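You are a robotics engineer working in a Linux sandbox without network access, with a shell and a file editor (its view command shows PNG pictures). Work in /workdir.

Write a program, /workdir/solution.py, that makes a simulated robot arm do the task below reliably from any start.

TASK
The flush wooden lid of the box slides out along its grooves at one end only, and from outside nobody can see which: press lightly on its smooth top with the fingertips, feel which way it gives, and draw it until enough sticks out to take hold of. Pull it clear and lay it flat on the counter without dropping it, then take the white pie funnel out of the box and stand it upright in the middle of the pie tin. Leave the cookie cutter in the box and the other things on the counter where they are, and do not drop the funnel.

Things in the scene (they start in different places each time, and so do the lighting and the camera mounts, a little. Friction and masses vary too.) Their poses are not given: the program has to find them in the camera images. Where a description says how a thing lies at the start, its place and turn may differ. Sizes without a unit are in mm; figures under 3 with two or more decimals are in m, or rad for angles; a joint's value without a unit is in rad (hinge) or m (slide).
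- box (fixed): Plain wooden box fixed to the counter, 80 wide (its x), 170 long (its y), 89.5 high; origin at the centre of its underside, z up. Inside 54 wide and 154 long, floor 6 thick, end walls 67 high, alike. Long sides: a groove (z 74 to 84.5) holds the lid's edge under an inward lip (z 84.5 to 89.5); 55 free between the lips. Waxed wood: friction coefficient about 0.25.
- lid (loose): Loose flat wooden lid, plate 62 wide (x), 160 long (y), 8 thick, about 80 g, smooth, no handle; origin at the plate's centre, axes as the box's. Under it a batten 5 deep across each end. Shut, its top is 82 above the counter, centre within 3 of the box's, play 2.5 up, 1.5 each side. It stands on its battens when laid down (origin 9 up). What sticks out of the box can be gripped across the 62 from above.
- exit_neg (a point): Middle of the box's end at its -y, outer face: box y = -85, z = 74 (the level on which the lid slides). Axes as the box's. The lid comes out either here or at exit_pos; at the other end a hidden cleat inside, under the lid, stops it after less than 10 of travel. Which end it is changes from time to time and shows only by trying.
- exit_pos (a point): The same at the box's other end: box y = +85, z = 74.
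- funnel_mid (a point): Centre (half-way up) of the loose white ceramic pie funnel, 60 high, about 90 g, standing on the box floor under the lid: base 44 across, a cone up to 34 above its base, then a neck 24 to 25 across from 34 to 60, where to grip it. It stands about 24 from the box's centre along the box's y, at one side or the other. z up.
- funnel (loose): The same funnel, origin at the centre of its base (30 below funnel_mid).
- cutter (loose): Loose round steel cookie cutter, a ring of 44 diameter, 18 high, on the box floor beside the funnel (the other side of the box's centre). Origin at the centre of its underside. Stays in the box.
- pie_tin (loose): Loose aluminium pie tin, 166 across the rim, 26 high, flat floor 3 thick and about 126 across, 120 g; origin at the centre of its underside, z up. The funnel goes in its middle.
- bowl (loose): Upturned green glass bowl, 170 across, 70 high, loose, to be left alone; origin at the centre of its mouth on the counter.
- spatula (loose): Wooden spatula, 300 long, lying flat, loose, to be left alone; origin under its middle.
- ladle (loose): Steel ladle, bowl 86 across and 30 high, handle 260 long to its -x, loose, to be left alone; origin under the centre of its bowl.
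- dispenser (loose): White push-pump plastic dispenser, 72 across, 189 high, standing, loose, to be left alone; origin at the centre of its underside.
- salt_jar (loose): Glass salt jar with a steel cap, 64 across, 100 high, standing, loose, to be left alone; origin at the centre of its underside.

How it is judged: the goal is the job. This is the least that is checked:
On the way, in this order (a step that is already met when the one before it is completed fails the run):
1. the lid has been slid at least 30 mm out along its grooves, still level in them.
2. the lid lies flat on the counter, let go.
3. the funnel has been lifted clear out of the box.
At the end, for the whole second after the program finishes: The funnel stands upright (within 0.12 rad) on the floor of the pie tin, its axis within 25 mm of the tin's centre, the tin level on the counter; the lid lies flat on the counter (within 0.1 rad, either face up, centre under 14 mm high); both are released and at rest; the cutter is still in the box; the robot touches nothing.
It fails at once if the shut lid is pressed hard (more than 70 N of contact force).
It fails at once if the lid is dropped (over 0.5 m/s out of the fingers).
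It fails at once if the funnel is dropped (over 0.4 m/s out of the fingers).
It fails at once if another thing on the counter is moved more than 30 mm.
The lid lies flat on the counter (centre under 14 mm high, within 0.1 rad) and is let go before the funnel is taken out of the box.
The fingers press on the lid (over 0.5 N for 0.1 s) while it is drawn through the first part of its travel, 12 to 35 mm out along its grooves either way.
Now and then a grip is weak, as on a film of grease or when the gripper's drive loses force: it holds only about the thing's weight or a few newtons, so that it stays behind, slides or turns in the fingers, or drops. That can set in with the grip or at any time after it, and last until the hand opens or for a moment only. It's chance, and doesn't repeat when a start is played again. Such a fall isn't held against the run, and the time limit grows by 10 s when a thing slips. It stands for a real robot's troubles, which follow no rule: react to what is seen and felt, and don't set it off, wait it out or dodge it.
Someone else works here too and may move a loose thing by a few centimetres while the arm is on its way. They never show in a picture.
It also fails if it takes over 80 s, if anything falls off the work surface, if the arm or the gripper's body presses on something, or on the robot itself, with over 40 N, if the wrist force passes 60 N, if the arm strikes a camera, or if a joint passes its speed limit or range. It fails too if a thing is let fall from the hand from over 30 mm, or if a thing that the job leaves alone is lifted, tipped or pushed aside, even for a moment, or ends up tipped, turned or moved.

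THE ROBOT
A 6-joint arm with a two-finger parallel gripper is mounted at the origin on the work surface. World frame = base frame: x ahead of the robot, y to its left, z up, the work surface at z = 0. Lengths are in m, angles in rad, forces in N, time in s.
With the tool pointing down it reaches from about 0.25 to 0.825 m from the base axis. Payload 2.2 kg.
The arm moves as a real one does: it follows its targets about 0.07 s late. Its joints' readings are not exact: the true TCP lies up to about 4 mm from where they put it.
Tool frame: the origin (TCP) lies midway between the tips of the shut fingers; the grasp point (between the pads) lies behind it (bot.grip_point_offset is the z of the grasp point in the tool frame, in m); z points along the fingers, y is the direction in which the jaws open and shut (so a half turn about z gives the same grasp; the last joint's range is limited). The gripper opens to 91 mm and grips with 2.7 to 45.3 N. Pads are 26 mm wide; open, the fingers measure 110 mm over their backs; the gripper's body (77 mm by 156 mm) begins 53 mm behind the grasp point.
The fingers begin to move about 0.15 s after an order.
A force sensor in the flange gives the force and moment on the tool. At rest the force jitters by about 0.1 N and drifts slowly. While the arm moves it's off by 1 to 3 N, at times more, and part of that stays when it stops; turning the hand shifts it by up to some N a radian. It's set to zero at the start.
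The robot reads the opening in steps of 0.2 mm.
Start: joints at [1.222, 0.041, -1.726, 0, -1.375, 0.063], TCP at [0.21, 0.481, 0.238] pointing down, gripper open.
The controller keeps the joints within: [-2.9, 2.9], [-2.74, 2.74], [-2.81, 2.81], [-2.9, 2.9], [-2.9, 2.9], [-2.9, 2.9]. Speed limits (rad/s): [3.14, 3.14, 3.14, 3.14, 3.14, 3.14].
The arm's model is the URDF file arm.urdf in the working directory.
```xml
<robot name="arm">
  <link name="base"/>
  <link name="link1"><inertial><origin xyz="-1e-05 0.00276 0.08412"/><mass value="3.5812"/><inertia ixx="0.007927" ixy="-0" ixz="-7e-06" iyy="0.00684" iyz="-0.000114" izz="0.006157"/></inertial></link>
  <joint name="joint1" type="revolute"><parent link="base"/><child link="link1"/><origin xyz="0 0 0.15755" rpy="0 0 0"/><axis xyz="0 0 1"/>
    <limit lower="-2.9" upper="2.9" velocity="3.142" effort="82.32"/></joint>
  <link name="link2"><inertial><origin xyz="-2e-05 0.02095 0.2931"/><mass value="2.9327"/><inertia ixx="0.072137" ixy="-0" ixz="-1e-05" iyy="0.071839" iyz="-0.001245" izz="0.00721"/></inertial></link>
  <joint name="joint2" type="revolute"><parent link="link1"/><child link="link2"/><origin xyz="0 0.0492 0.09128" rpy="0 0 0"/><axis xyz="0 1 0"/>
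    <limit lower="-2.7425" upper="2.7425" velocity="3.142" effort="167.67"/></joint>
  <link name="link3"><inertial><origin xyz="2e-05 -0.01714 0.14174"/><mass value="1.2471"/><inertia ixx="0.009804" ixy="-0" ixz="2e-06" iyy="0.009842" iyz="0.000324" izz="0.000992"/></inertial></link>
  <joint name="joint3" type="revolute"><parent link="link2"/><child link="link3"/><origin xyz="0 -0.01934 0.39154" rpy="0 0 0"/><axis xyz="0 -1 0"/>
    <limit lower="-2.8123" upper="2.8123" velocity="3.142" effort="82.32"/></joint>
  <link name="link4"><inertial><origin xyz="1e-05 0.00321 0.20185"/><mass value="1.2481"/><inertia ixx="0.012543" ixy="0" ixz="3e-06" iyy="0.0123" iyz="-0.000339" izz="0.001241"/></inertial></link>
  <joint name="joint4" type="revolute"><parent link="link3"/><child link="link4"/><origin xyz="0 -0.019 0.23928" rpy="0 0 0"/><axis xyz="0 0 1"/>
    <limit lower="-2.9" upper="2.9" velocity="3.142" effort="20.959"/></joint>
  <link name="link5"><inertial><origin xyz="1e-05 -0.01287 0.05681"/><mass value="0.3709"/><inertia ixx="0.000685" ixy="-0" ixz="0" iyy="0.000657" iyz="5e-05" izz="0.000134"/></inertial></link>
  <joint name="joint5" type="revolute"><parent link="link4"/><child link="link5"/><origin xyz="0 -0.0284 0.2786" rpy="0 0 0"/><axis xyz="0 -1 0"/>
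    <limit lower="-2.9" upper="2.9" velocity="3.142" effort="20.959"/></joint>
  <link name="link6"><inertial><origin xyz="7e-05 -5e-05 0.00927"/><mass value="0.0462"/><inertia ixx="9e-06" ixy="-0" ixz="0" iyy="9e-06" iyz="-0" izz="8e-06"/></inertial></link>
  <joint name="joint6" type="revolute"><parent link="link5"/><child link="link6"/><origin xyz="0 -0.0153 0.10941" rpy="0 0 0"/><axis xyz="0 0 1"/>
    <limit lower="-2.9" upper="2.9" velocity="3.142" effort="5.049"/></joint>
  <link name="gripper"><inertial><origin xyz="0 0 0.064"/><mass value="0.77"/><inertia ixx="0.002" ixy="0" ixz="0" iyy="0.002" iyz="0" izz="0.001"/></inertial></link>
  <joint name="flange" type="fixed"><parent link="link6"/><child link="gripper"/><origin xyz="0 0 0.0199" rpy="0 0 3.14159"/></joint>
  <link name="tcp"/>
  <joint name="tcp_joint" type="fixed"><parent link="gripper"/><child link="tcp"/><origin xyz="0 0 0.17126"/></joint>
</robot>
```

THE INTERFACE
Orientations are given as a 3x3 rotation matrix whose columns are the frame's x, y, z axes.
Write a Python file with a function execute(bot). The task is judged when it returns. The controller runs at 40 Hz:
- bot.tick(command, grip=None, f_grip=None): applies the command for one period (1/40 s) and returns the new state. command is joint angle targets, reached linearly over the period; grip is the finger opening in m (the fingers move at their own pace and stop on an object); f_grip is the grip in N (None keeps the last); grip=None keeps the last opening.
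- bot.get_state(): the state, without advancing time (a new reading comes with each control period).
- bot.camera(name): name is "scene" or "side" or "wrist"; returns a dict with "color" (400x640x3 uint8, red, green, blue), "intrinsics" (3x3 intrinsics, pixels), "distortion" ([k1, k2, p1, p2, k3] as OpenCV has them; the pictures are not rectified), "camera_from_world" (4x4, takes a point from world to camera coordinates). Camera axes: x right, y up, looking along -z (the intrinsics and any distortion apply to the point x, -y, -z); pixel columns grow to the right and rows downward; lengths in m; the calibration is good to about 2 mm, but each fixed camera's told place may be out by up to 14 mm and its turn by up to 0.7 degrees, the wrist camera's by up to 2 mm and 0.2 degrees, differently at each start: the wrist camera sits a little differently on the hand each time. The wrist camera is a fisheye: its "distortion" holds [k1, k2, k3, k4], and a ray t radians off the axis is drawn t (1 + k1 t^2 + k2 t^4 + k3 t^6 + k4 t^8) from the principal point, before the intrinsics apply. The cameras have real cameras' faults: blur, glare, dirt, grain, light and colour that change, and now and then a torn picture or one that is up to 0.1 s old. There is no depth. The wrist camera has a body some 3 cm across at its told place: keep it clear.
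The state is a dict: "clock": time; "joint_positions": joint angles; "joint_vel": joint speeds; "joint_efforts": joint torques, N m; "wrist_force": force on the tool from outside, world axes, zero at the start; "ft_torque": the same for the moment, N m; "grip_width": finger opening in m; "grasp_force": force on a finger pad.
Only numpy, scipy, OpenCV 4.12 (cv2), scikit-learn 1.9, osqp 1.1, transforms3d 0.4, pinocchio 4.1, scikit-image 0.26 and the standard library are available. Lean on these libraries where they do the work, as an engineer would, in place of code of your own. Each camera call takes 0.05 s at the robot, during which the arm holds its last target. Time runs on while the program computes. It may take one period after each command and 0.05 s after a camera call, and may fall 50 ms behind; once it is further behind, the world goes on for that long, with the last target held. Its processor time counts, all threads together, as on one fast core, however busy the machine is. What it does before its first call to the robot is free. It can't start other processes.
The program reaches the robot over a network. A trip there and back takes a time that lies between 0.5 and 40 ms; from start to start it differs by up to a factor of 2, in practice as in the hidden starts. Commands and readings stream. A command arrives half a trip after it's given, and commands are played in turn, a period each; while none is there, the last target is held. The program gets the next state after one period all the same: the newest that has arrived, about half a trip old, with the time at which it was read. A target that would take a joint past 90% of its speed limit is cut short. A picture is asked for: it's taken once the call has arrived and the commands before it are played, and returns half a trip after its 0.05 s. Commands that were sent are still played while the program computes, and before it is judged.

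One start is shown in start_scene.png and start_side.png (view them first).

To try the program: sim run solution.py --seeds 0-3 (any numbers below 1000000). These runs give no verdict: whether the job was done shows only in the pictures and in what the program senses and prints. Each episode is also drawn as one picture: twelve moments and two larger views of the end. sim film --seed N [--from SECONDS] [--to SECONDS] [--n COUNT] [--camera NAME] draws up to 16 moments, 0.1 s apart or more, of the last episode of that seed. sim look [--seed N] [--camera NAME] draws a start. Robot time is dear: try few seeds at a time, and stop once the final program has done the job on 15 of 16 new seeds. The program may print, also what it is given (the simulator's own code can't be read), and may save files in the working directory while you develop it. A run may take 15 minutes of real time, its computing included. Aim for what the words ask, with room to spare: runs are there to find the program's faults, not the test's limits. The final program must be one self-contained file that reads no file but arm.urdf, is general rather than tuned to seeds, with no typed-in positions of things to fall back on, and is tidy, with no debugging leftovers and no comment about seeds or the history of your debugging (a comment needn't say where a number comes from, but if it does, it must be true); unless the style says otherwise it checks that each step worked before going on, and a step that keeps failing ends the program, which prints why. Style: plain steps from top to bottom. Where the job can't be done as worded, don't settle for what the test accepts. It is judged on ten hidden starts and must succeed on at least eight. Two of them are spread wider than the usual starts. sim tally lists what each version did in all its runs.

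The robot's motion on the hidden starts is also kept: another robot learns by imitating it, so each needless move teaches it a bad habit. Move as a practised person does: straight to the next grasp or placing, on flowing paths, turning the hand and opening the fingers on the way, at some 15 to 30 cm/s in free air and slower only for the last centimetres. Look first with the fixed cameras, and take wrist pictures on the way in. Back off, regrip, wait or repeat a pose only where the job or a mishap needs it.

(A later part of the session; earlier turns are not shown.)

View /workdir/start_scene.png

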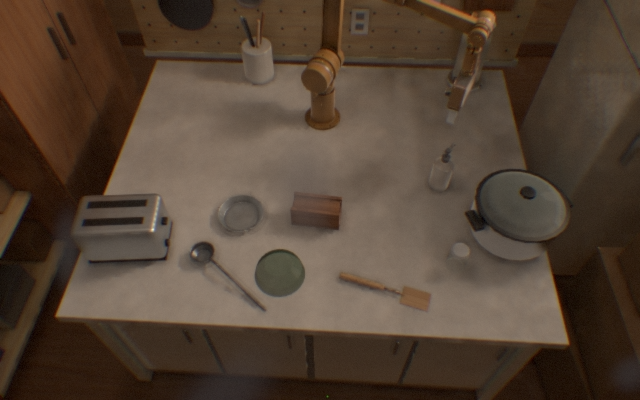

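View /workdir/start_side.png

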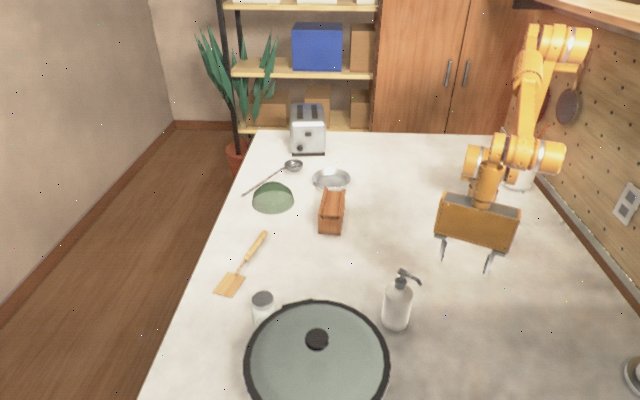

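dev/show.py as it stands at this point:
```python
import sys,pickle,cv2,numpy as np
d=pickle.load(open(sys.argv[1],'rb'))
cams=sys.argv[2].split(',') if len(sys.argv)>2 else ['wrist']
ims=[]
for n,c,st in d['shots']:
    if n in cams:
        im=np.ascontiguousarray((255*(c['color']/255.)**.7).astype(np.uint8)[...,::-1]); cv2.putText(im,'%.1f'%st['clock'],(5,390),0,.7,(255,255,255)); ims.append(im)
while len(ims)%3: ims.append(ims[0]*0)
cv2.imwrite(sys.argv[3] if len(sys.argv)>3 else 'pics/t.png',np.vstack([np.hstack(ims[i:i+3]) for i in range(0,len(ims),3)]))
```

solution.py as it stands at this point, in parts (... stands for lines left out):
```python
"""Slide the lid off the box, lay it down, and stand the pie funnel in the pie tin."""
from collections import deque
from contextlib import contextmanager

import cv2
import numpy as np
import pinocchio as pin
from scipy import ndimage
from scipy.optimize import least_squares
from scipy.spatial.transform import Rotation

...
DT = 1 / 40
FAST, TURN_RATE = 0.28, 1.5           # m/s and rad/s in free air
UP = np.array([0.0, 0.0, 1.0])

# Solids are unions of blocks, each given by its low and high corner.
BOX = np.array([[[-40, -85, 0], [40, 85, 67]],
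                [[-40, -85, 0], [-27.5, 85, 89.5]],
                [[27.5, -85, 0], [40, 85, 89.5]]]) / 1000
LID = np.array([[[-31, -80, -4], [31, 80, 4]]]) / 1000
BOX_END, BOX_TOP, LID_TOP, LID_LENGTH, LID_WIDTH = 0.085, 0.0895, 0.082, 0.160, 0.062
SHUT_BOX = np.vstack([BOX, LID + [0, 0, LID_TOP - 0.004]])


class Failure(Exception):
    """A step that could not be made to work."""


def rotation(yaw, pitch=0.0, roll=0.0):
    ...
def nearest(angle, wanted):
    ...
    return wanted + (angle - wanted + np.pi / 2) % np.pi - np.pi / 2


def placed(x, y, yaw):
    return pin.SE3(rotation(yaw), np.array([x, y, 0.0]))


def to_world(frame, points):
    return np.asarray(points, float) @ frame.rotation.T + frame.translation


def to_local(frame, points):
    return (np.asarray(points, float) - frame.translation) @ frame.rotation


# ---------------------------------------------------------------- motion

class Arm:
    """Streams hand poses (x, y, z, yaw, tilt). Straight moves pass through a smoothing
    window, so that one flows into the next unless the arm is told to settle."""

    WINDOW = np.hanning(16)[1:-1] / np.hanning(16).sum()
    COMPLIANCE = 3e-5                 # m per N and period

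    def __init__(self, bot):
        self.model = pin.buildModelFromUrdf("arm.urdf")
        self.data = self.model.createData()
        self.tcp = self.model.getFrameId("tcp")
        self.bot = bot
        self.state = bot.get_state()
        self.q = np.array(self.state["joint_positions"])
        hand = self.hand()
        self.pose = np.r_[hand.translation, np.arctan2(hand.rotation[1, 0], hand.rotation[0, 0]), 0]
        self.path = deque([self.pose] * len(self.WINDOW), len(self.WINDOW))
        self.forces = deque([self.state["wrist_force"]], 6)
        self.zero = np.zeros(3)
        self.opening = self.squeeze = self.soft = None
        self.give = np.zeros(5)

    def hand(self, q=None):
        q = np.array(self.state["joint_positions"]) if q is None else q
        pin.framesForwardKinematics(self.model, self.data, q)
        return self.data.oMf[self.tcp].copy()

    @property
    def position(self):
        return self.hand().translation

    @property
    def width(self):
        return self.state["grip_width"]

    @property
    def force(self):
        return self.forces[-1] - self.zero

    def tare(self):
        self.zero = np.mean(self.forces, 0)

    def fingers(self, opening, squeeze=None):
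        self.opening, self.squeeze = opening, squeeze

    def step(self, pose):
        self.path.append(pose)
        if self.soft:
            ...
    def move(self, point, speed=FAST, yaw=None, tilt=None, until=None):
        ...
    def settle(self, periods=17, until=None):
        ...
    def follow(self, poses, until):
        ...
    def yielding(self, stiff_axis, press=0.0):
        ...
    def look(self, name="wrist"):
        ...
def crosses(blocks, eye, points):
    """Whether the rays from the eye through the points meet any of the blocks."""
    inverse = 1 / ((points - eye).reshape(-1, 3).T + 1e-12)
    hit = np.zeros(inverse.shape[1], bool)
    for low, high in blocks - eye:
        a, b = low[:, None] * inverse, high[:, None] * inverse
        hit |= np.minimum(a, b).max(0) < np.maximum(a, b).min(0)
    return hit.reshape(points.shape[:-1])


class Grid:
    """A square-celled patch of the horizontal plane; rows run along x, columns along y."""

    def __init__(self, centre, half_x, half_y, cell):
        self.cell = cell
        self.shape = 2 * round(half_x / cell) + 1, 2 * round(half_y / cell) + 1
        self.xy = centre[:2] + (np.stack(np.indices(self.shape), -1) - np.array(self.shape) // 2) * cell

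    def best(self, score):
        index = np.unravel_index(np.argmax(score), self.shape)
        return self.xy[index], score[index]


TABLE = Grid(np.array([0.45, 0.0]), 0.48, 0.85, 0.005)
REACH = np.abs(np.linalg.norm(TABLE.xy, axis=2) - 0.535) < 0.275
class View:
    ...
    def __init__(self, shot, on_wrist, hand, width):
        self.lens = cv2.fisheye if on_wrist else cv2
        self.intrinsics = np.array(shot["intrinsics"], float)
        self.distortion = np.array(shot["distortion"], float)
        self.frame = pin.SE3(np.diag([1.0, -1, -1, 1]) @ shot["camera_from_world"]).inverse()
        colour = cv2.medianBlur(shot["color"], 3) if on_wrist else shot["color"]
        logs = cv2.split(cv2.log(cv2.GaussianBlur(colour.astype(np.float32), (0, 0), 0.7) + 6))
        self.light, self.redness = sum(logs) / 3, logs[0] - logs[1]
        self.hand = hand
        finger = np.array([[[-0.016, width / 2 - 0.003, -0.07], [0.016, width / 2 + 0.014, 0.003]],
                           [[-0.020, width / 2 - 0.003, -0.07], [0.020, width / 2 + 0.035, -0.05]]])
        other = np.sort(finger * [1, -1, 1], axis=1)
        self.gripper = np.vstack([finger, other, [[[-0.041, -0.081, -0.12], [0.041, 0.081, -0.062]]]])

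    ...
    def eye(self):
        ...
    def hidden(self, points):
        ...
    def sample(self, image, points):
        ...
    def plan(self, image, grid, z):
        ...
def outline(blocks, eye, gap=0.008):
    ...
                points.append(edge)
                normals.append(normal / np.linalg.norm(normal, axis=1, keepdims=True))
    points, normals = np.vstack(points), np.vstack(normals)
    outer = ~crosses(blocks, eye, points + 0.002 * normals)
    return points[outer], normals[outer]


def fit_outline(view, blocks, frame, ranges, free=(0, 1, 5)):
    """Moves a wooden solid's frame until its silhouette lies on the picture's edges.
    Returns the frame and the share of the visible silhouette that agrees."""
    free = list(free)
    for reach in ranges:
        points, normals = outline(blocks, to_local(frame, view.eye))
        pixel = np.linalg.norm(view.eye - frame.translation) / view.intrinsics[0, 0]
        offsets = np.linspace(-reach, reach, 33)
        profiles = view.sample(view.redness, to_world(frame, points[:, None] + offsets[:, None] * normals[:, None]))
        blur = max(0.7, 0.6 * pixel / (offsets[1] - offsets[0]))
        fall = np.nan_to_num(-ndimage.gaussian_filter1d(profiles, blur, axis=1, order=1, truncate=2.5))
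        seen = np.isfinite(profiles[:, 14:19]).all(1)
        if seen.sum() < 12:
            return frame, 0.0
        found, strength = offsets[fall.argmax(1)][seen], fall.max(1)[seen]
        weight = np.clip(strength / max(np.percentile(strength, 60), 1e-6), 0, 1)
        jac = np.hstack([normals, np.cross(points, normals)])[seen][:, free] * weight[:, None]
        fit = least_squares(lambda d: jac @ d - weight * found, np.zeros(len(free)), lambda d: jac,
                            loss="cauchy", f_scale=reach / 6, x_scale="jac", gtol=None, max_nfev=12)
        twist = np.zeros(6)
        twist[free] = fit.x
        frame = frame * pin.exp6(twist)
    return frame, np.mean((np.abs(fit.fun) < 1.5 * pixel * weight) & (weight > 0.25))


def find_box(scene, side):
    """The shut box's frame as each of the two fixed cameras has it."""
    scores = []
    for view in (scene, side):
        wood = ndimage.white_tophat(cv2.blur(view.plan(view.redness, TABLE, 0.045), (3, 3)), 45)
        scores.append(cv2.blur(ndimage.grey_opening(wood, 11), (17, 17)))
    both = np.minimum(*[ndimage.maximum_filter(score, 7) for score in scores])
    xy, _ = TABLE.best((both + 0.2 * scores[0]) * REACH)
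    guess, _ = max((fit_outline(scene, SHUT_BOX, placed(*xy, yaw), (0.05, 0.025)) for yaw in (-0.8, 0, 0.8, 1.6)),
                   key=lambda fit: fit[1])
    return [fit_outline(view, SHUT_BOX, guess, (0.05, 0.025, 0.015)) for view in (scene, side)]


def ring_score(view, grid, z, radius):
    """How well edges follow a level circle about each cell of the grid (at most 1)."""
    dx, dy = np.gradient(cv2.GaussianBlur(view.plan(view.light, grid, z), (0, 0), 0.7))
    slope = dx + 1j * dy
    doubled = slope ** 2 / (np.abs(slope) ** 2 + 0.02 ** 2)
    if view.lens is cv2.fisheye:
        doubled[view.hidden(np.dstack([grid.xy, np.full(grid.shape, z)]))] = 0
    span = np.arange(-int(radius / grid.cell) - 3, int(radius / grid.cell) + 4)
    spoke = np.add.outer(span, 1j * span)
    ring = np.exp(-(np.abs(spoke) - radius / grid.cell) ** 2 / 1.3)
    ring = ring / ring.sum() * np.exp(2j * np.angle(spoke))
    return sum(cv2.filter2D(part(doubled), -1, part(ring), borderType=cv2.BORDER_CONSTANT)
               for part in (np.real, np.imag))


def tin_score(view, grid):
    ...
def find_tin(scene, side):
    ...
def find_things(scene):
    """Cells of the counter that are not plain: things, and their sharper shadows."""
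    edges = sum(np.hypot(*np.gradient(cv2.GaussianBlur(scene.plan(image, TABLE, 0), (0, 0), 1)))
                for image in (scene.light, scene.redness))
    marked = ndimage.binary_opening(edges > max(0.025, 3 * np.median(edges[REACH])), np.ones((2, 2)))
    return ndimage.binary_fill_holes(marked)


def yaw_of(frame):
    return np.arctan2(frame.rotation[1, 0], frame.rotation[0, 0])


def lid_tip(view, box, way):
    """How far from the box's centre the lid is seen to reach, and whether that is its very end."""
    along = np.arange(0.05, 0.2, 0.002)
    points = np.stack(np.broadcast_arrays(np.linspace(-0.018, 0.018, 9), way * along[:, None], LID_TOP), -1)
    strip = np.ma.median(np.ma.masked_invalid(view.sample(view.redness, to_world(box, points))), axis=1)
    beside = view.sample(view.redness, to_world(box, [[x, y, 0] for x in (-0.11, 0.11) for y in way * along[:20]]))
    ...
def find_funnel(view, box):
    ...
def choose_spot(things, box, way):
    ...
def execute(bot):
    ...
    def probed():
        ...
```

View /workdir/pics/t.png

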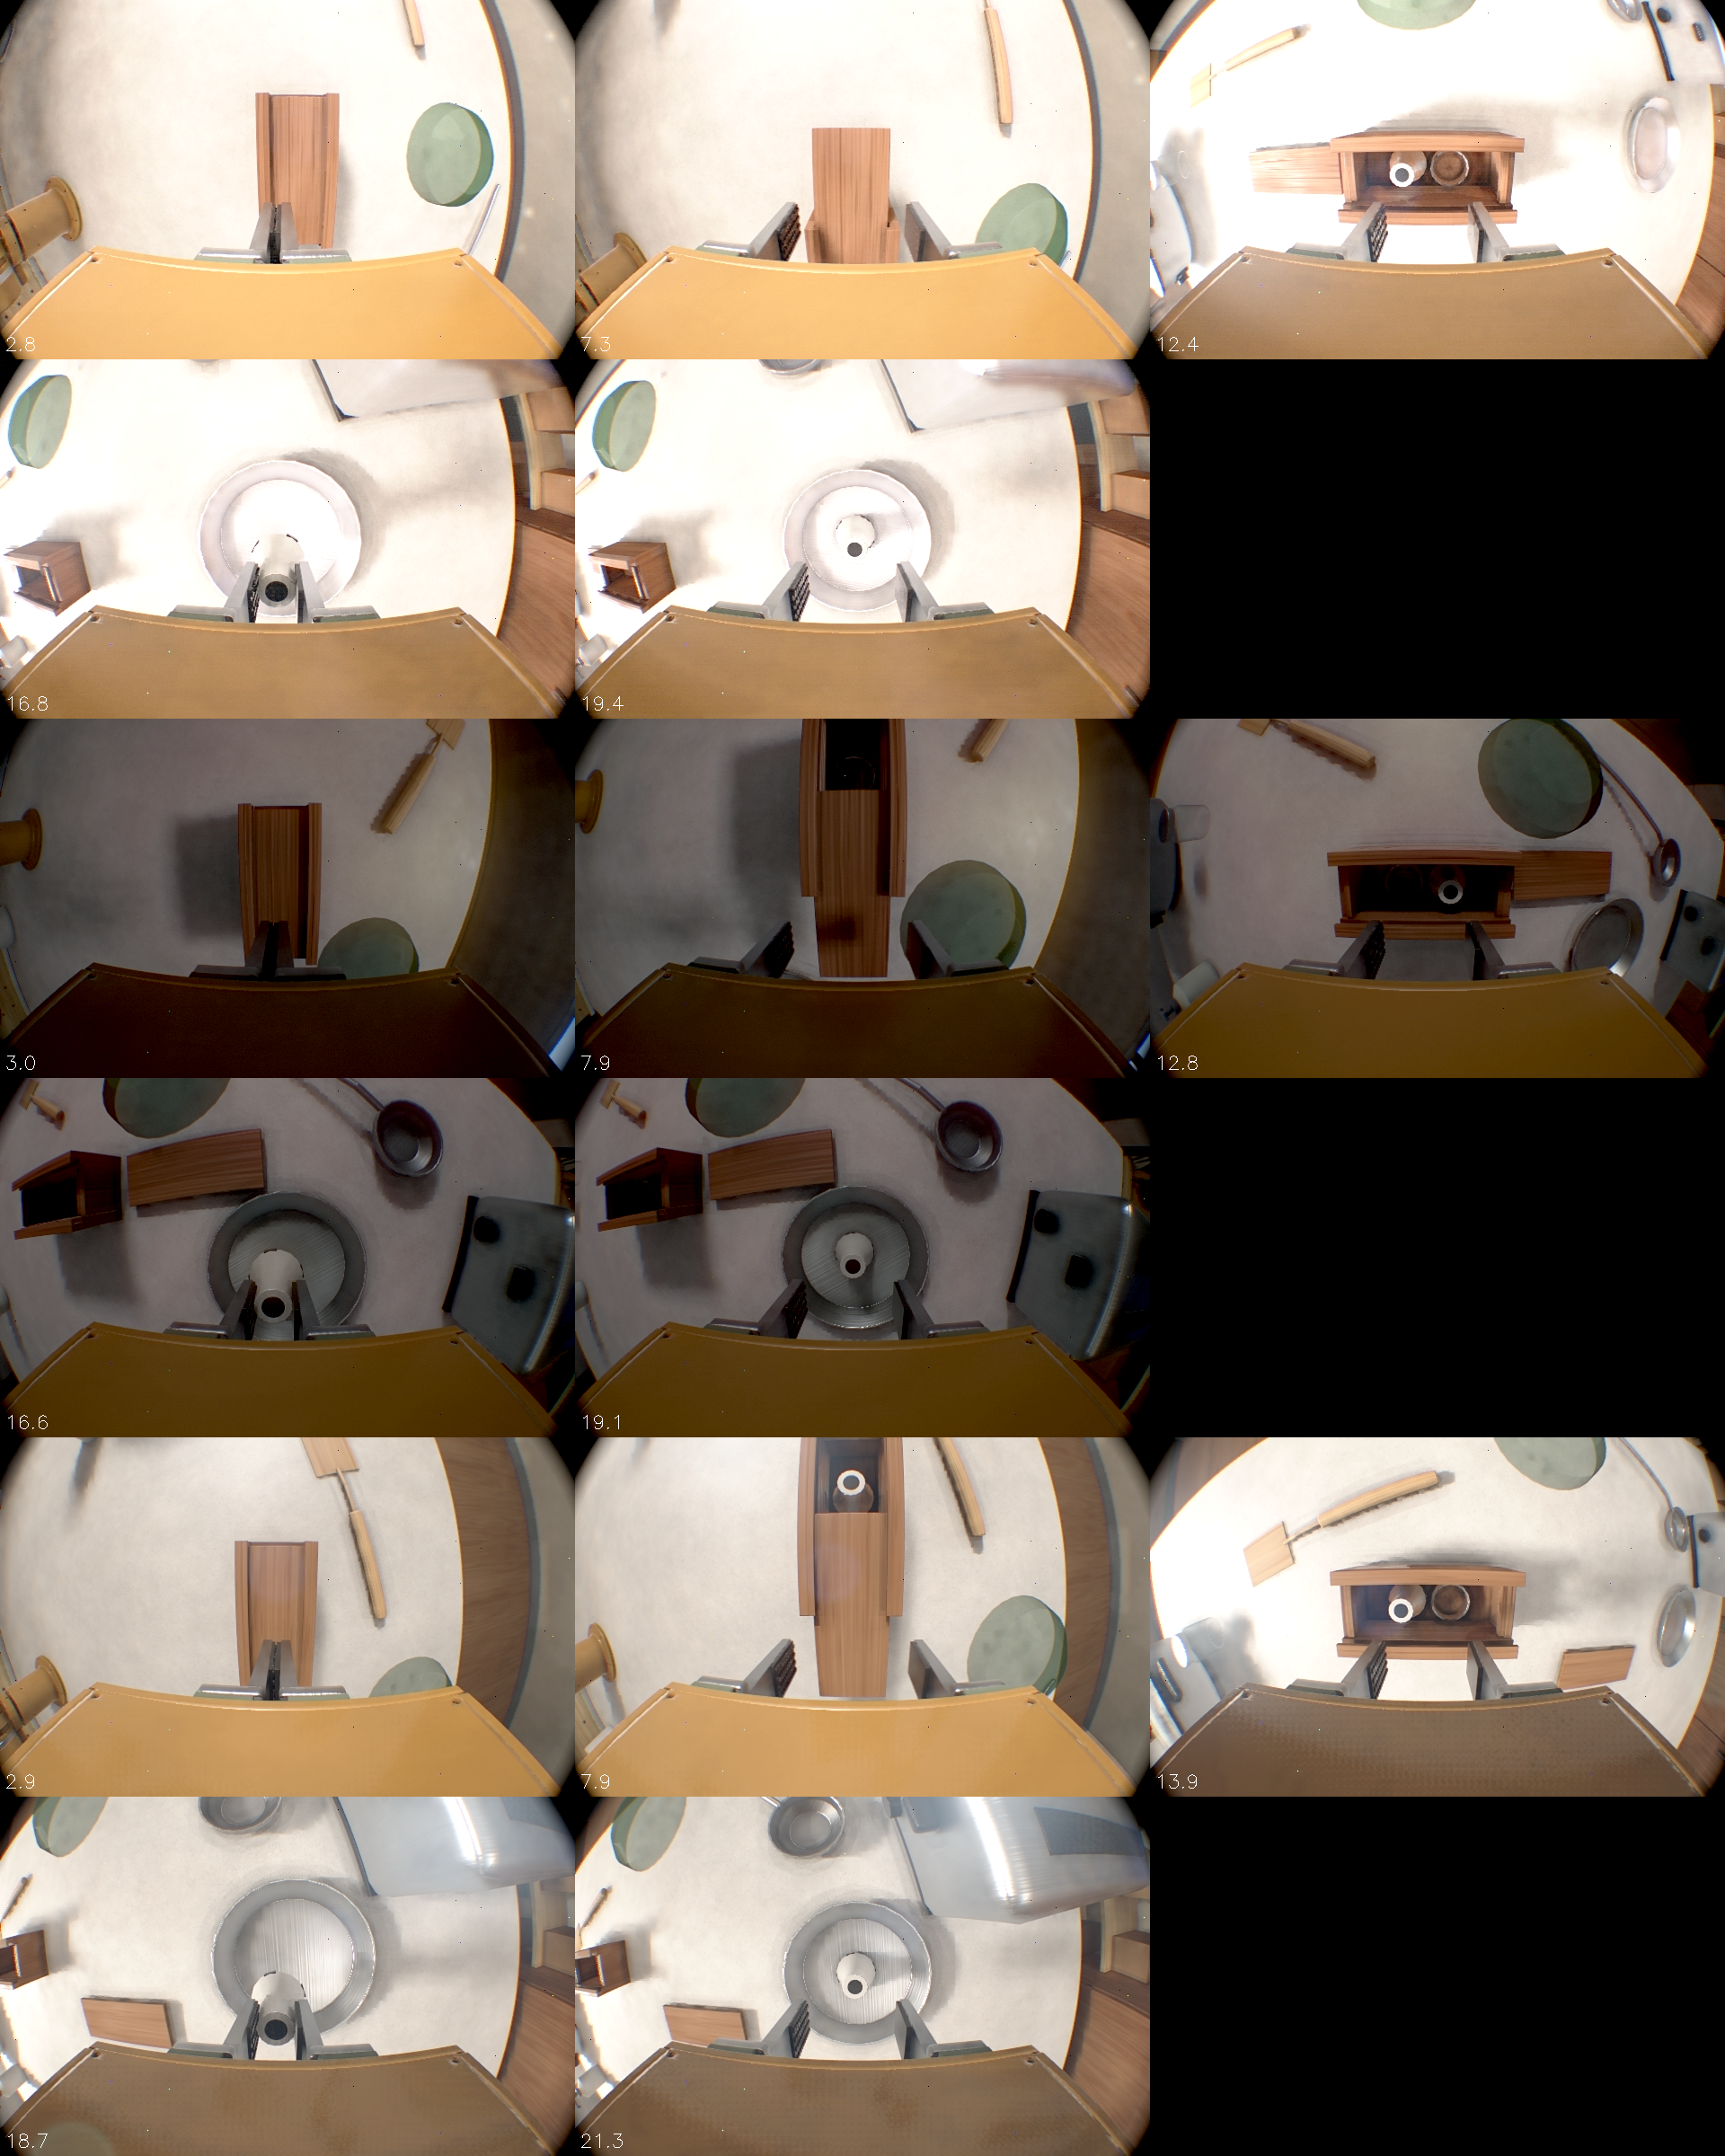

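```bash
cd /workdir; cp solution.py dev/v1.py; python - <<'E'
s=open('solution.py').read()
s=s.replace("from contextlib import contextmanager\n","from contextlib import contextmanager\nfrom dataclasses import dataclass\n")
s=s.replace('''SHUT_BOX = np.vstack([BOX, LID + [0, 0, LID_TOP - 0.004]])
''','''LID_MIDDLE, LID_LAID = 0.078, 0.009   # height of the plate's centre in the grooves, on the counter
SHUT_BOX = np.vstack([BOX, LID + [0, 0, LID_MIDDLE]])
BOX_FLOOR, TIN_FLOOR, TIN_RADIUS = 0.006, 0.003, 0.083
FUNNEL_HEIGHT, NECK_WIDTH = 0.060, 0.0245

# Places along the box, from its centre.
STROKE_END = 0.076                    # the fingertips press no farther out than this
LID_GRIP = 0.106                      # the pads are clear of the box's end here
TIP_WANTED, TIP_ENOUGH = 0.170, 0.135  # where the lid's leading end should get to
LID_CLEAR = 0.190                     # the lid's centre when it is well out of the grooves

NECK_GRIP = 0.038                     # height of the fingertips over the funnel's base
''')
s=s.replace('''    @property
    def force(self):''','''    @property
    def firm(self):
        return self.state["grasp_force"] > 0.4 * self.squeeze

    @property
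    def force(self):''')
s=s.replace('''    def fingers(self, opening, squeeze=None):''','''    def fingers(self, opening, squeeze=20):''')
s=s.replace('''        self.light, self.redness = sum(logs) / 3, logs[0] - logs[1]
''','''        self.light = sum(logs) / 3
        # The wrist camera can wash wood out until only its lack of blue is left.
        self.redness = logs[0] - ((logs[1] + logs[2]) / 2 if on_wrist else logs[1])
''')
a=s.index("        finger = np.array([[[-0.016"); b=s.index("    @property\n    def eye")
s=s[:a]+'''        finger = np.array([[[-0.014, -0.002, -0.07], [0.014, 0.013, 0.002]],
                           [[-0.016, -0.002, -0.09], [0.016, 0.038, -0.062]]]) + [0, width / 2, 0]
        body = [[[-0.025, -0.085, -0.14], [0.025, 0.085, -0.087]]]
        self.gripper = np.vstack([finger, np.sort(finger * [1, -1, 1], axis=1), body])

'''+s[b:]
s=s.replace('''        hit |= np.minimum(a, b).max(0) < np.maximum(a, b).min(0)''','''        hit |= np.minimum(a, b).max(0, initial=0) < np.maximum(a, b).min(0)''')
s=s.replace('''    def best(self, score):''','''    def points(self, z):
        return np.dstack([self.xy, np.full(self.shape, z)])

    def best(self, score):''')
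s=s.replace("doubled[view.hidden(np.dstack([grid.xy, np.full(grid.shape, z)]))] = 0","doubled[view.hidden(grid.points(z))] = 0")
s=s.replace("(np.abs(slope) ** 2 + 0.02 ** 2)","(np.abs(slope) ** 2 + (4 * grid.cell) ** 2)")
a=s.index("def fit_outline"); b=s.index("def find_box")
s=s[:a]+'''def edge_offsets(view, blocks, frame, reach, beside):
    """For each visible silhouette point: how it moves with the frame, how far off the wood's
    edge is found, how sharp that edge is, and the size of a pixel there."""
    points, normals = outline(blocks, to_local(frame, view.eye))
    pixel = np.linalg.norm(view.eye - frame.translation) / view.intrinsics[0, 0]
    offsets = np.linspace(-reach, reach, 33)
    probes = to_world(frame, points[:, None] + offsets[:, None] * normals[:, None])
    profiles = view.sample(view.redness, probes)
    if beside is not None:
        profiles[crosses(BOX, to_local(beside, view.eye), to_local(beside, probes))] = np.nan
    blur = max(0.7, 0.6 * pixel / (offsets[1] - offsets[0]))
    fall = np.nan_to_num(-ndimage.gaussian_filter1d(profiles, blur, axis=1, order=1, truncate=2.5))
    rows = np.c_[normals, np.cross(points, normals), offsets[fall.argmax(1)], fall.max(1), np.full(len(fall), pixel)]
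    return rows[np.isfinite(profiles[:, 14:19]).all(1)]


def fit_outline(views, blocks, frame, reaches, free=(0, 1, 5), beside=None):
    """Moves a wooden solid's frame until its silhouette lies on the pictures' edges, leaving out
    those of the box beside it. Returns the frame and the share of the silhouette that agrees."""
    for reach in reaches:
        rows = np.vstack([edge_offsets(view, blocks, frame, reach, beside) for view in views])
        if len(rows) < 12:
            return frame, 0.0
        found, sharpness, pixel = rows[:, 6:].T
        weight = np.clip(sharpness / max(np.percentile(sharpness, 60), 1e-6), 0, 1)
        jac = rows[:, free] * weight[:, None]
        fit = least_squares(lambda step: jac @ step - weight * found, np.zeros(len(free)), lambda _: jac,
                            loss="cauchy", f_scale=reach / 6, x_scale="jac", gtol=None, max_nfev=12)
        frame = frame * pin.exp6(fit.x @ np.eye(6)[list(free)])
    return frame, np.mean((np.abs(fit.fun) < 2 * pixel * weight) & (weight > 0.25))


'''+s[b:]
s=s.replace("fit_outline(scene, SHUT","fit_outline([scene], SHUT").replace("[fit_outline(view, SHUT","[fit_outline([view], SHUT")
s=s[:s.index("def yaw_of")]
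s=s.replace('''def to_world(''','''def yaw_of(frame):
    return np.arctan2(frame.rotation[1, 0], frame.rotation[0, 0])


def to_world(''',1)
s=s.replace("np.r_[hand.translation, np.arctan2(hand.rotation[1, 0], hand.rotation[0, 0]), 0]","np.r_[hand.translation, yaw_of(hand), 0]")
s+='''def find_lid_tip(view, box, way):
    """How far from the box's centre the lid is seen to reach, and whether that is its very end."""
    along = np.arange(0.05, 0.24, 0.002)
    strip = np.stack(np.broadcast_arrays(np.linspace(-0.02, 0.02, 9), way * along[:, None], LID_TOP), -1)
    strip = np.ma.median(np.ma.masked_invalid(view.sample(view.redness, to_world(box, strip))), axis=1)
    counter = [[x, way * y, 0] for x in (-0.2, -0.15, 0.15, 0.2) for y in along[:40]]
    counter = np.nanmedian(view.sample(view.redness, to_world(box, counter)))
    wood = np.ma.median(strip[~strip.mask][:12])
    bare = (strip < counter + 0.4 * (wood - counter)).filled(False) & (along > BOX_END)
    ends = along[ndimage.binary_opening(bare, np.ones(2))]
    return (ends[0], True) if len(ends) else (along[~strip.mask].max(), False)


def find_loose_lid(views, box, near):
    """The lid's frame wherever it has got to, from two wrist pictures, and the fit's quality."""
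    view, grid = views[0], Grid(near, 0.2, 0.2, 0.003)
    points = grid.points(0.03)
    redness = view.plan(view.redness, grid, 0.03)
    shown = ~view.hidden(points) & ~crosses(BOX, to_local(box, view.eye), to_local(box, points))
    excess = (redness - np.median(redness[shown])) * shown
    wood = ndimage.binary_opening(excess > max(0.04, 0.4 * np.percentile(excess, 98)), np.ones((9, 9)))
    patches, count = ndimage.label(wood)
    fits = [(box, 0.0)]
    for label in np.argsort(-np.bincount(patches.ravel())[1:])[:2] + 1:
        corners = cv2.boxPoints(cv2.minAreaRect(grid.xy[patches == label].astype(np.float32)))
        ends = (corners + np.roll(corners, 1, 0)) / 2
        for k in np.flatnonzero(np.linalg.norm(corners - np.roll(corners, 1, 0), axis=1) < 0.1):
            inward = (ends[k - 2] - ends[k]) / np.linalg.norm(ends[k - 2] - ends[k])
            for z in (LID_LAID, 0.04, LID_MIDDLE):
                end = view.eye + (np.r_[ends[k], 0.03] - view.eye) * (view.eye[2] - z) / (view.eye[2] - 0.03)
                guess = pin.SE3(rotation(np.arctan2(-inward[0], inward[1])), end + np.r_[inward, 0] * LID_LENGTH / 2)
                lid, quality = fit_outline(views, LID, guess, (0.02, 0.012, 0.006, 0.004), range(6), box)
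                if -0.002 < lid.translation[2] < 0.11 and lid.rotation[2, 2] > 0.6:
                    fits.append((lid, quality))
    return max(fits, key=lambda fit: fit[1])


def find_funnel(view, grid, allowed=True):
    """Where the funnel stands, told by its top: a dark hole in a white ring."""
    z = FUNNEL_HEIGHT + TIN_FLOOR
    light = cv2.GaussianBlur(view.plan(view.light, grid, z), (0, 0), 0.0012 / grid.cell)
    white = light - np.maximum(view.plan(view.redness, grid, z), 0)
    around = np.round(0.0095 / grid.cell * np.exp(2j * np.pi * np.arange(12) / 12))
    ring = np.sort([np.roll(white, (int(p.real), int(p.imag)), (0, 1)) for p in around], axis=0)[1]
    hole = ndimage.grey_dilation(light, round(0.004 / grid.cell) | 1)
    return grid.best(np.where(allowed & ~view.hidden(grid.points(z)), ring - hole, -1))


# ---------------------------------------------------------------- the job

@dataclass
class Site:
    """What is known of the counter."""
    box: pin.SE3                      # its +y end is the one on the wrist camera's side
    tin: np.ndarray
    things: np.ndarray                # cells of TABLE that are taken
    level: float = 0.0                # the height that the arm reads for z = 0

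    def on_axis(self, along, z):
        return to_world(self.box, [0, along, z + self.level])

    def over_box(self, xy, margin):
        local = np.abs((xy - self.box.translation[:2]) @ self.box.rotation[:2, :2])
        return (local < BOX[0, 1, :2] + margin).all(-1)


def look_until(arm, find, least, what):
    """Takes wrist pictures until find() gives a result of good enough quality."""
    for _ in range(4):
        result, quality = find(arm.look())
        if quality >= least:
            return result
        arm.settle(4)
    raise Failure(f"the wrist camera can't make out {what}")


def close_on(arm, squeeze):
    """Closes the fingers as the hand arrives, and tells whether they grip something firmly."""
    arm.fingers(0.0, squeeze)
    arm.settle(6)
    arm.tare()
    with arm.yielding(arm.hand().rotation[:, 0]):
        arm.settle(28, until=lambda: arm.firm and arm.width > 0.01)
        arm.settle(2)
    return arm.firm and arm.width > 0.01


def let_go(arm, opening):
    free = arm.width + 0.008
    arm.fingers(opening)
    arm.settle(24, until=lambda: arm.width > min(free, opening - 0.002))


def survey(arm):
    """Finds the box, the tin and the other things with the fixed cameras."""
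    for _ in range(4):
        scene, side = arm.look("scene"), arm.look("side")
        (box, fit), (side_box, side_fit) = find_box(scene, side)
        tin, tin_fit = find_tin(scene, side)
        apart = np.linalg.norm(box.translation - side_box.translation)
        if fit > 0.6 and side_fit > 0.3 and apart < 0.08 and tin_fit > 0.8:
            x, y, _ = box.translation
            return Site(placed(x, y, nearest(yaw_of(box), np.arctan2(y, x) - 0.5)), tin, find_things(scene))
    raise Failure("the fixed cameras can't make out the box and the tin")


def reach_box(arm, site):
    """Brings the hand over the box, and corrects the survey by what the wrist camera sees."""
    arm.fingers(0.014)
    above = site.on_axis(STROKE_END + LID_LENGTH / 2 - TIP_WANTED, 0.165)
    away = arm.position[:2] - above[:2]
    arm.move([*(above[:2] + 0.1 * away / np.linalg.norm(away)), arm.position[2]], yaw=yaw_of(site.box) + np.pi / 2)
    arm.move(above)
    arm.settle()
    box = look_until(arm, lambda view: fit_outline([view], SHUT_BOX, site.box, (0.045, 0.025, 0.012, 0.006)),
                     0.65, "the box")
    shift = (box.translation - site.box.translation)[:2]
    site.box, site.tin = box, site.tin + shift
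    site.things = ndimage.shift(site.things, shift / TABLE.cell, order=0, mode="nearest")


def touch_lid(arm, site, along):
    """Lowers the fingertips onto the lid, which also gives the true height of things."""
    arm.fingers(0.014)
    arm.move(site.on_axis(along, 0.105), 0.2, yaw=yaw_of(site.box) + np.pi / 2)
    if arm.width > 0.02:
        arm.settle(40, until=lambda: arm.width < 0.02)
    arm.move(site.on_axis(along, LID_TOP + 0.006), 0.1)
    arm.settle(5)
    arm.tare()
    if not arm.move(site.on_axis(along, LID_TOP - 0.012), 0.02, until=lambda: arm.force[2] > 3):
        raise Failure("the fingertips don't find the lid's top")
    if arm.position[2] > BOX_TOP - 0.002:
        raise Failure("the fingertips landed on the box's rim, not on the lid")
    site.level = arm.position[2] - LID_TOP


def stroke_lid(arm, site, way, press):
    """Drags the lid the given way, or back if it won't give. Returns the way and the length drawn."""
    axis, z = site.box.rotation[:, 1], arm.pose[2] - site.level
    start, felt = arm.position, []

    def gone():
        return way * (arm.position - start) @ axis

    def drags():
        """Past its free travel a stopped lid rubs the fingertips harder than its waxed grooves do."""
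        if 0.010 < gone() < 0.021:
            felt.append(arm.force)
        return 0.021 <= gone() < 0.03 and -np.sum(felt, 0) @ axis > 0.4 * np.sum(felt, 0)[2]

    with arm.yielding(axis, press):
        if way > 0:
            arm.move(site.on_axis(to_local(site.box, start)[1] + 0.016, z), 0.04)
            if arm.move(site.on_axis(STROKE_END, z), 0.06, until=drags):
                arm.settle(3)
                if find_lid_tip(arm.look(), site.box, way)[0] < LID_LENGTH / 2 + 0.6 * gone():
                    way, start = -1, arm.position - 0.005 * axis
        arm.move(site.on_axis(way * STROKE_END, z), 0.07)
        arm.settle(12)
    return way, gone()


def draw_lid(arm, site):
    """Slides the lid out until it can be gripped, and returns its frame."""
    way, tip = 1, LID_LENGTH / 2
    for press in (10, 12, 15, 18):
        touch_lid(arm, site, way * (STROKE_END + tip - TIP_WANTED))
        way, drawn = stroke_lid(arm, site, way, press)
        arm.move(site.on_axis(way * STROKE_END, 0.104), 0.15)
        arm.fingers(0.08)
        arm.move(site.on_axis(way * LID_GRIP, 0.112), 0.1)
        arm.settle(40, until=lambda: arm.width > 0.076)
        seen, is_end = find_lid_tip(arm.look(), site.box, way)
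        tip = min(seen, tip + drawn + 0.005) if is_end else max(seen, tip + drawn)
        if tip > TIP_ENOUGH:
            return pin.SE3(site.box.rotation, site.on_axis(way * (tip - LID_LENGTH / 2), LID_MIDDLE))
        print("The lid has not come out far enough: drawing it again.")
        if tip < 0.12:                # no more than the box's own end seen from this side
            way, tip = -way, LID_LENGTH / 2
    raise Failure("the lid won't slide out either way")


def choose_spot(site, way):
    """The nearest place for the lid where it and the gripper's body have room to spare."""
    def clearance(taken):
        room = (ndimage.distance_transform_edt(~taken) - ndimage.distance_transform_edt(taken)) * TABLE.cell
        return np.min([np.roll(room, -shift, (0, 1)) for shift in shifts], axis=0)

    footprint = [(x, y, 0) for x in (-0.03, 0.03) for y in (-0.08, -0.04, 0, 0.04, 0.08)]
    footprint += [(x, y, 0) for x in (-0.07, 0.07) for y in (-0.03, 0.03)]
    shifts = np.round((footprint @ site.box.rotation.T)[:, :2] / TABLE.cell).astype(int)
    from_tin = np.linalg.norm(TABLE.xy - site.tin, axis=2)
    room = clearance(site.things | (from_tin < TIN_RADIUS + 0.015))
    headroom = clearance(site.things & (from_tin > TIN_RADIUS + 0.025) & ~site.over_box(TABLE.xy, 0.09))
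    start = site.on_axis(way * LID_CLEAR, 0)[:2]
    halfway = ((TABLE.xy + start) / 2 - TABLE.xy[0, 0]) / TABLE.cell
    headroom = ndimage.map_coordinates(headroom, halfway.transpose(2, 0, 1), order=0)
    across, along, _ = np.moveaxis(to_local(site.box, TABLE.points(0)), 2, 0)
    allowed = REACH & (np.linalg.norm(TABLE.xy, axis=2) > 0.3) & (room > 0.005)
    allowed &= (way * along > LID_CLEAR) | (np.abs(across) > 0.15)
    if not allowed.any():
        raise Failure("there is no free place for the lid")
    worth = 6 * np.minimum(room, 0.035) + 3 * np.minimum(headroom, 0) - np.linalg.norm(TABLE.xy - start, axis=2)
    return TABLE.best(np.where(allowed, worth, -np.inf))[0]


def carry_lid(arm, site, lid):
    """Grips the lid, frees it and lays it down. Tells whether it was felt to arrive flat."""
    def slipped():
        return abs(arm.width - LID_WIDTH) > 0.004

    def stopped(limit):
        return lambda: slipped() or np.linalg.norm(arm.force) > limit

    axis, box_yaw = site.box.rotation[:, 1], yaw_of(site.box) + np.pi / 2
    across, along, height = to_local(site.box, lid.translation)
    way, along = np.sign(along), abs(along)
    length = lid.rotation[:, 1] * np.sign(lid.rotation[:, 1] @ axis)
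    in_box = abs(across) < 0.015 and along < LID_CLEAR and height > 0.03 and length[:2] @ axis[:2] > 0.8
    lead = max(LID_GRIP - along, 0) if in_box else 0.0
    spot = choose_spot(site, way) + way * lead * axis[:2]

    # Take hold across the plate, with the fingertips just below its underside.
    hold = LID_LAID - 0.0055
    grip = lid.translation + way * lead * length - 0.0055 * lid.rotation[:, 2]
    grip[2] = max(grip[2], site.level + 0.003)
    yaw, tilt = nearest(np.arctan2(length[1], length[0]), box_yaw - 0.5), -np.arcsin(length[2])
    tilt *= np.sign(length @ rotation(yaw)[:, 0])
    if np.linalg.norm(arm.position - grip) > 0.05:
        arm.move(grip + 0.05 * lid.rotation[:, 2], 0.2, yaw, tilt)
        arm.settle(8)
    arm.tare()
    if arm.move(grip, 0.1, yaw, tilt, stopped_by(arm, 8)) or arm.settle(7, stopped_by(arm, 8)):
        return False
    if not close_on(arm, 30) or slipped():
        return False

    # Pull it out of the grooves and take it over the spot.
    if in_box:
        for extra in (0.0, 0.05):
            out = site.on_axis(way * (LID_CLEAR + lead + extra), LID_MIDDLE - 0.0045)
            with arm.yielding(axis):
                if arm.move(out, 0.12, box_yaw, 0.0, lambda: slipped() or in_grooves_and_weak(arm, site, lead)):
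                    return False
            aside, ahead, _ = to_local(site.box, [*spot, 0] - out + site.box.translation)
            corner = out + np.clip(aside, -0.1, 0.1) * site.box.rotation[:, 0]
            caught = way * ahead < -0.005 and arm.move(corner, 0.2, until=stopped(9))
            caught = caught or arm.move([*spot, 0.045], 0.2, until=stopped(9))
            if not caught or slipped():
                break
            print("The lid is still caught in the box: pulling it farther.")
            spot = spot + way * 0.05 * axis[:2]
    else:
        arm.move([*grip[:2], 0.11], 0.15, tilt=0.0, until=slipped)
        arm.move([*spot, 0.11], yaw=box_yaw, until=slipped)

    # Lower it. If it has turned in the fingers, a looser grip lets it swing level.
    laid = site.level + hold
    early = arm.move([*spot, laid + 0.007], 0.1, until=stopped(7)) or arm.settle(5, stopped(7))
    if not early:
        arm.tare()
        arm.move([*spot, laid - 0.008], 0.02, until=stopped_by(arm, 3, slipped))
    if not slipped() and arm.position[2] > laid + 0.006:
        print("The lid touched down early: easing it flat.")
        arm.fingers(0.0, 8)
        arm.move([*spot, laid], 0.04, until=stopped(12))
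        arm.settle(until=stopped(12))
        return False
    return not slipped()


def look_for_lid(arm, site):
    """Backs off after a mishap and finds the lid from two places above it."""
    near = arm.position
    heading = site.box.rotation[:, 1]
    arm.move(near - 0.04 * arm.hand().rotation[:, 2], 0.15)
    views = []
    for offset in (-0.09, -0.02):
        arm.move([*(near + offset * heading)[:2], 0.17], yaw=yaw_of(site.box) + np.pi / 2, tilt=0.0)
        arm.settle(20)
        views.append(arm.look())
    lid, quality = find_loose_lid(views, site.box, near)
    if quality < 0.6:
        raise Failure("the lid is lost from sight")
    return lid


def remove_lid(arm, site, lid):
    """Gets the lid to lie flat on the counter, let go."""
    for _ in range(4):
        arrived = carry_lid(arm, site, lid)
        let_go(arm, 0.08)
        if arrived:
            return
        print("The lid did not arrive as it should: looking for it.")
        lid = look_for_lid(arm, site)
        if lid.translation[2] - site.level < LID_LAID + 0.004 and lid.rotation[2, 2] > np.cos(0.08):
            return
    raise Failure("the lid could not be laid flat")


def look_for_funnel(arm, site, near, radius):
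    """Goes over the given place and finds the funnel standing there."""
    if site.over_box(near, 0.0) and radius < 0.1:
        grid = Grid(site.box.translation, 0.075, 0.075, 0.001)
        allowed = site.over_box(grid.xy, -0.025)
    else:
        grid, allowed = Grid(near, radius, radius, 0.0012), True
    return look_until(arm, lambda view: find_funnel(view, grid, allowed), 0.3, "the funnel standing upright")


def look_for_tin(arm, site):
    grid = Grid(site.tin, 0.17, 0.17, 0.0025)
    site.tin = look_until(arm, lambda view: grid.best(tin_score(view, grid)), 0.45, "the tin")


def carry_funnel(arm, site, funnel):
    """Grips the funnel by its neck and stands it in the tin. Tells whether it stayed in hand."""
    def slipped():
        return arm.width < NECK_WIDTH - 0.005

    inside = site.over_box(funnel, 0.0)
    floor = site.level + (BOX_FLOOR if inside else TIN_FLOOR)
    if inside:
        across, along, _ = to_local(site.box, [*funnel, 0])
        funnel = to_world(site.box, [np.clip(across, -0.004, 0.004), along, 0])[:2]
    arm.move([*funnel, 0.105], 0.15)
    arm.tare()
    if arm.move([*funnel, floor + NECK_GRIP], 0.1, until=stopped_by(arm, 8)) or arm.settle(5, stopped_by(arm, 8)):
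        return False
    if not close_on(arm, 20) or slipped():
        return False

    # Lift it straight out, keep it high until past the box, and stop just short of the tin.
    toward = (site.tin - funnel) / np.linalg.norm(site.tin - funnel)
    route = np.linspace(funnel, site.tin - 0.025 * toward, 40)
    high = route[site.over_box(route, 0.035)]
    legs = [([*funnel, 0.155], 0.18), ([*high[-1], 0.15], FAST)] if len(high) else [([*funnel, 0.095], 0.18)]
    for point, speed in legs + [([*route[-1], 0.095], FAST)]:
        if arm.move(point, speed, until=slipped):
            return False
    if arm.settle(until=slipped):
        return False
    look_for_tin(arm, site)

    stood = site.level + TIN_FLOOR + NECK_GRIP
    arm.tare()
    touched = (arm.move([*site.tin, stood + 0.025], 0.12, until=stopped_by(arm, 6, slipped))
               or arm.move([*site.tin, stood + 0.007], 0.06, until=stopped_by(arm, 4, slipped))
               or arm.move([*site.tin, stood - 0.015], 0.02, until=stopped_by(arm, 3, slipped)))
    return touched and not slipped()


def move_funnel(arm, site):
    """Gets the funnel to stand in the middle of the tin, let go."""
    x, y, _ = site.box.translation
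    yaw = nearest(yaw_of(site.box), np.arctan2(y, x))
    arm.move([*arm.position[:2], max(arm.position[2], 0.125)])
    arm.fingers(0.056)
    arm.move([*(site.box.translation - 0.015 * rotation(yaw)[:, 0])[:2], 0.135], yaw=yaw)
    arm.settle()
    funnel = look_for_funnel(arm, site, site.box.translation[:2], 0.075)
    for _ in range(4):
        arrived = carry_funnel(arm, site, funnel)
        near = arm.position[:2]
        let_go(arm, 0.056)
        if not arrived:
            print("The funnel did not arrive as it should: looking for it.")
        arm.move([*near, 0.11 if arrived else 0.16], 0.2)
        arm.settle()
        funnel = look_for_funnel(arm, site, near, 0.05 if arrived else 0.12)
        if np.linalg.norm(funnel - site.tin) < TIN_RADIUS:
            look_for_tin(arm, site)
            if np.linalg.norm(funnel - site.tin) < 0.012:
                return
    raise Failure("the funnel could not be stood in the middle of the tin")


def execute(bot):
    arm = Arm(bot)
    try:
        site = survey(arm)
        reach_box(arm, site)
        lid = draw_lid(arm, site)
        remove_lid(arm, site, lid)
        move_funnel(arm, site)
        print("Done: the lid lies on the counter and the funnel stands in the tin.")
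    except Failure as why:
        print(f"Stopped: {why}.")
'''
s=s.replace('''def close_on(''','''def stopped_by(arm, limit, other=lambda: False):
    """A test for move(): the hand meets more than the given force, or the other test holds."""
    return lambda: other() or np.linalg.norm(arm.force) > limit


def close_on(''')
s=s.replace('''    def stopped(limit):
        return lambda: slipped() or np.linalg.norm(arm.force) > limit
''','''    def stopped(limit):
        return stopped_by(arm, limit, slipped)

    def weak_in_grooves():
        return not arm.firm and abs(to_local(site.box, arm.position)[1]) - lead < 0.13
''').replace("in_grooves_and_weak(arm, site, lead)","weak_in_grooves()").replace("until=stopped_by(arm, 3, slipped))\n    if not slipped() and","until=stopped(3))\n    if not slipped() and")
open('solution.py','w').write(s)
E
cat > dev/off.py <<'E'
import sys; sys.path.insert(0,'.')
from solution import *
import glob,pickle,time
np.set_printoptions(precision=4,suppress=True)
M=pin.buildModelFromUrdf('arm.urdf'); DA=M.createData()
def fk(q): pin.framesForwardKinematics(M,DA,np.array(q)); return DA.oMf[M.getFrameId('tcp')].copy()
def views(f):
    d=pickle.load(open(f,'rb')); out=[]
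    for n,c,st in d['shots']:
        v=View(c,n=='wrist',fk(st['joint_positions']),st['grip_width']); v.rgb=c['color']; v.name=n; v.t=st['clock']; out.append(v)
    return out
E
cat > dev/t4.py <<'E'
exec(open('dev/off.py').read())
ims=[]
for f,way in zip(sorted(glob.glob('data/r_*')),(1,-1,-1)):
    vs=views(f); (b,_),_=find_box(vs[0],vs[1]); b=placed(*b.translation[:2],nearest(yaw_of(b),-.4))
    t=time.process_time(); box,q=fit_outline([vs[2]],SHUT_BOX,b,(0.045, 0.025, 0.012, 0.006)); print(box.translation,yaw_of(box),q,time.process_time()-t)
    print('tip',find_lid_tip(vs[3],box,way))
    site=Site(box,find_tin(vs[0],vs[1])[0],find_things(vs[0])); t=time.process_time(); print('spot',to_local(box,[*choose_spot(site,way),0]),time.process_time()-t)
    g=Grid(box.translation,.075,.075,.001); t=time.process_time(); xy,q=find_funnel(vs[4],g,site.over_box(g.xy,-.025)); print('funnel',to_local(box,[*xy,0]),q,time.process_time()-t, 'second',find_funnel(vs[4],g,np.linalg.norm(g.xy-xy,axis=2)>.015)[1])
    for v in vs[5:7]:
        g=Grid(site.tin,.17,.17,.0025); t=time.process_time(); sc=tin_score(v,g); xy,q=g.best(sc); print('tin',xy,q,g.best(sc*(np.linalg.norm(g.xy-xy,axis=2)>.02))[1],time.process_time()-t)
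    g=Grid(xy,.12,.12,.0012); xy,q=find_funnel(v,g); print('funnel',xy,q,find_funnel(v,g,np.linalg.norm(g.xy-xy,axis=2)>.015)[1])
    for v in (vs[2],vs[3],vs[4]):
        uv=np.stack(np.meshgrid(np.arange(640.),np.arange(400.)),-1).reshape(-1,1,2); r=cv2.fisheye.undistortPoints(uv,v.intrinsics,v.distortion).reshape(400,640,2)
        m=v.hidden(to_world(v.frame,np.dstack([r,np.ones((400,640))]))); im=v.rgb.copy(); im[m,2]=200; ims.append(im)
cv2.imwrite('pics/t.png',np.hstack(ims[:3])[...,::-1])
E
OMP_NUM_THREADS=1 python dev/t4.py
```

View /workdir/pics/t.png

```text
[ 0.5102 -0.0341  0.    ] -0.24309743067196235 1.0 0.015901681
tip (np.float64(0.1680000000000001), True)
spot [0.0077 0.2173 0.    ] 0.03640530400000008
funnel [-0.0002  0.0257  0.    ] 0.8299303 0.017048814000000023 second 0.0
tin [ 0.47   -0.4375] 0.9771367 0.93818074 0.03473774900000004
tin [ 0.4625 -0.42  ] 1.0959363 1.0060089 0.03560663799999997
funnel [ 0.4709 -0.4176] 1.1285701 0.4678893
[0.6133 0.0234 0.    ] 0.22420318938033154 1.0 0.015554955000000037
tip (np.float64(0.15600000000000008), False)
spot [-0.2498 -0.1363  0.    ] 0.027305936999999947
funnel [-0.0017 -0.0211  0.    ] 0.9896469 0.015314368000000078 second 0.0
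tin [ 0.585  -0.2775] 1.2301115 0.9613843 0.02559605899999995
tin [ 0.5825 -0.2775] 1.2945993 0.8938929 0.026386593999999874
funnel [ 0.5885 -0.2751] 2.0892704 0.30321264
[0.6404 0.0744 0.    ] -0.20571888299683974 1.0 0.017078984999999935
tip (np.float64(0.15800000000000008), False)
spot [-0.1083 -0.2417  0.    ] 0.02583191100000004
funnel [-0.0026  0.027   0.    ] 0.94508123 0.014862189000000026 second 0.17978597
tin [ 0.5175 -0.415 ] 1.329718 0.9570486 0.026548626999999936
tin [ 0.5175 -0.4175] 1.3504357 1.0541351 0.025434565999999936
funnel [ 0.5211 -0.4151] 1.1191511 0.2414093
```

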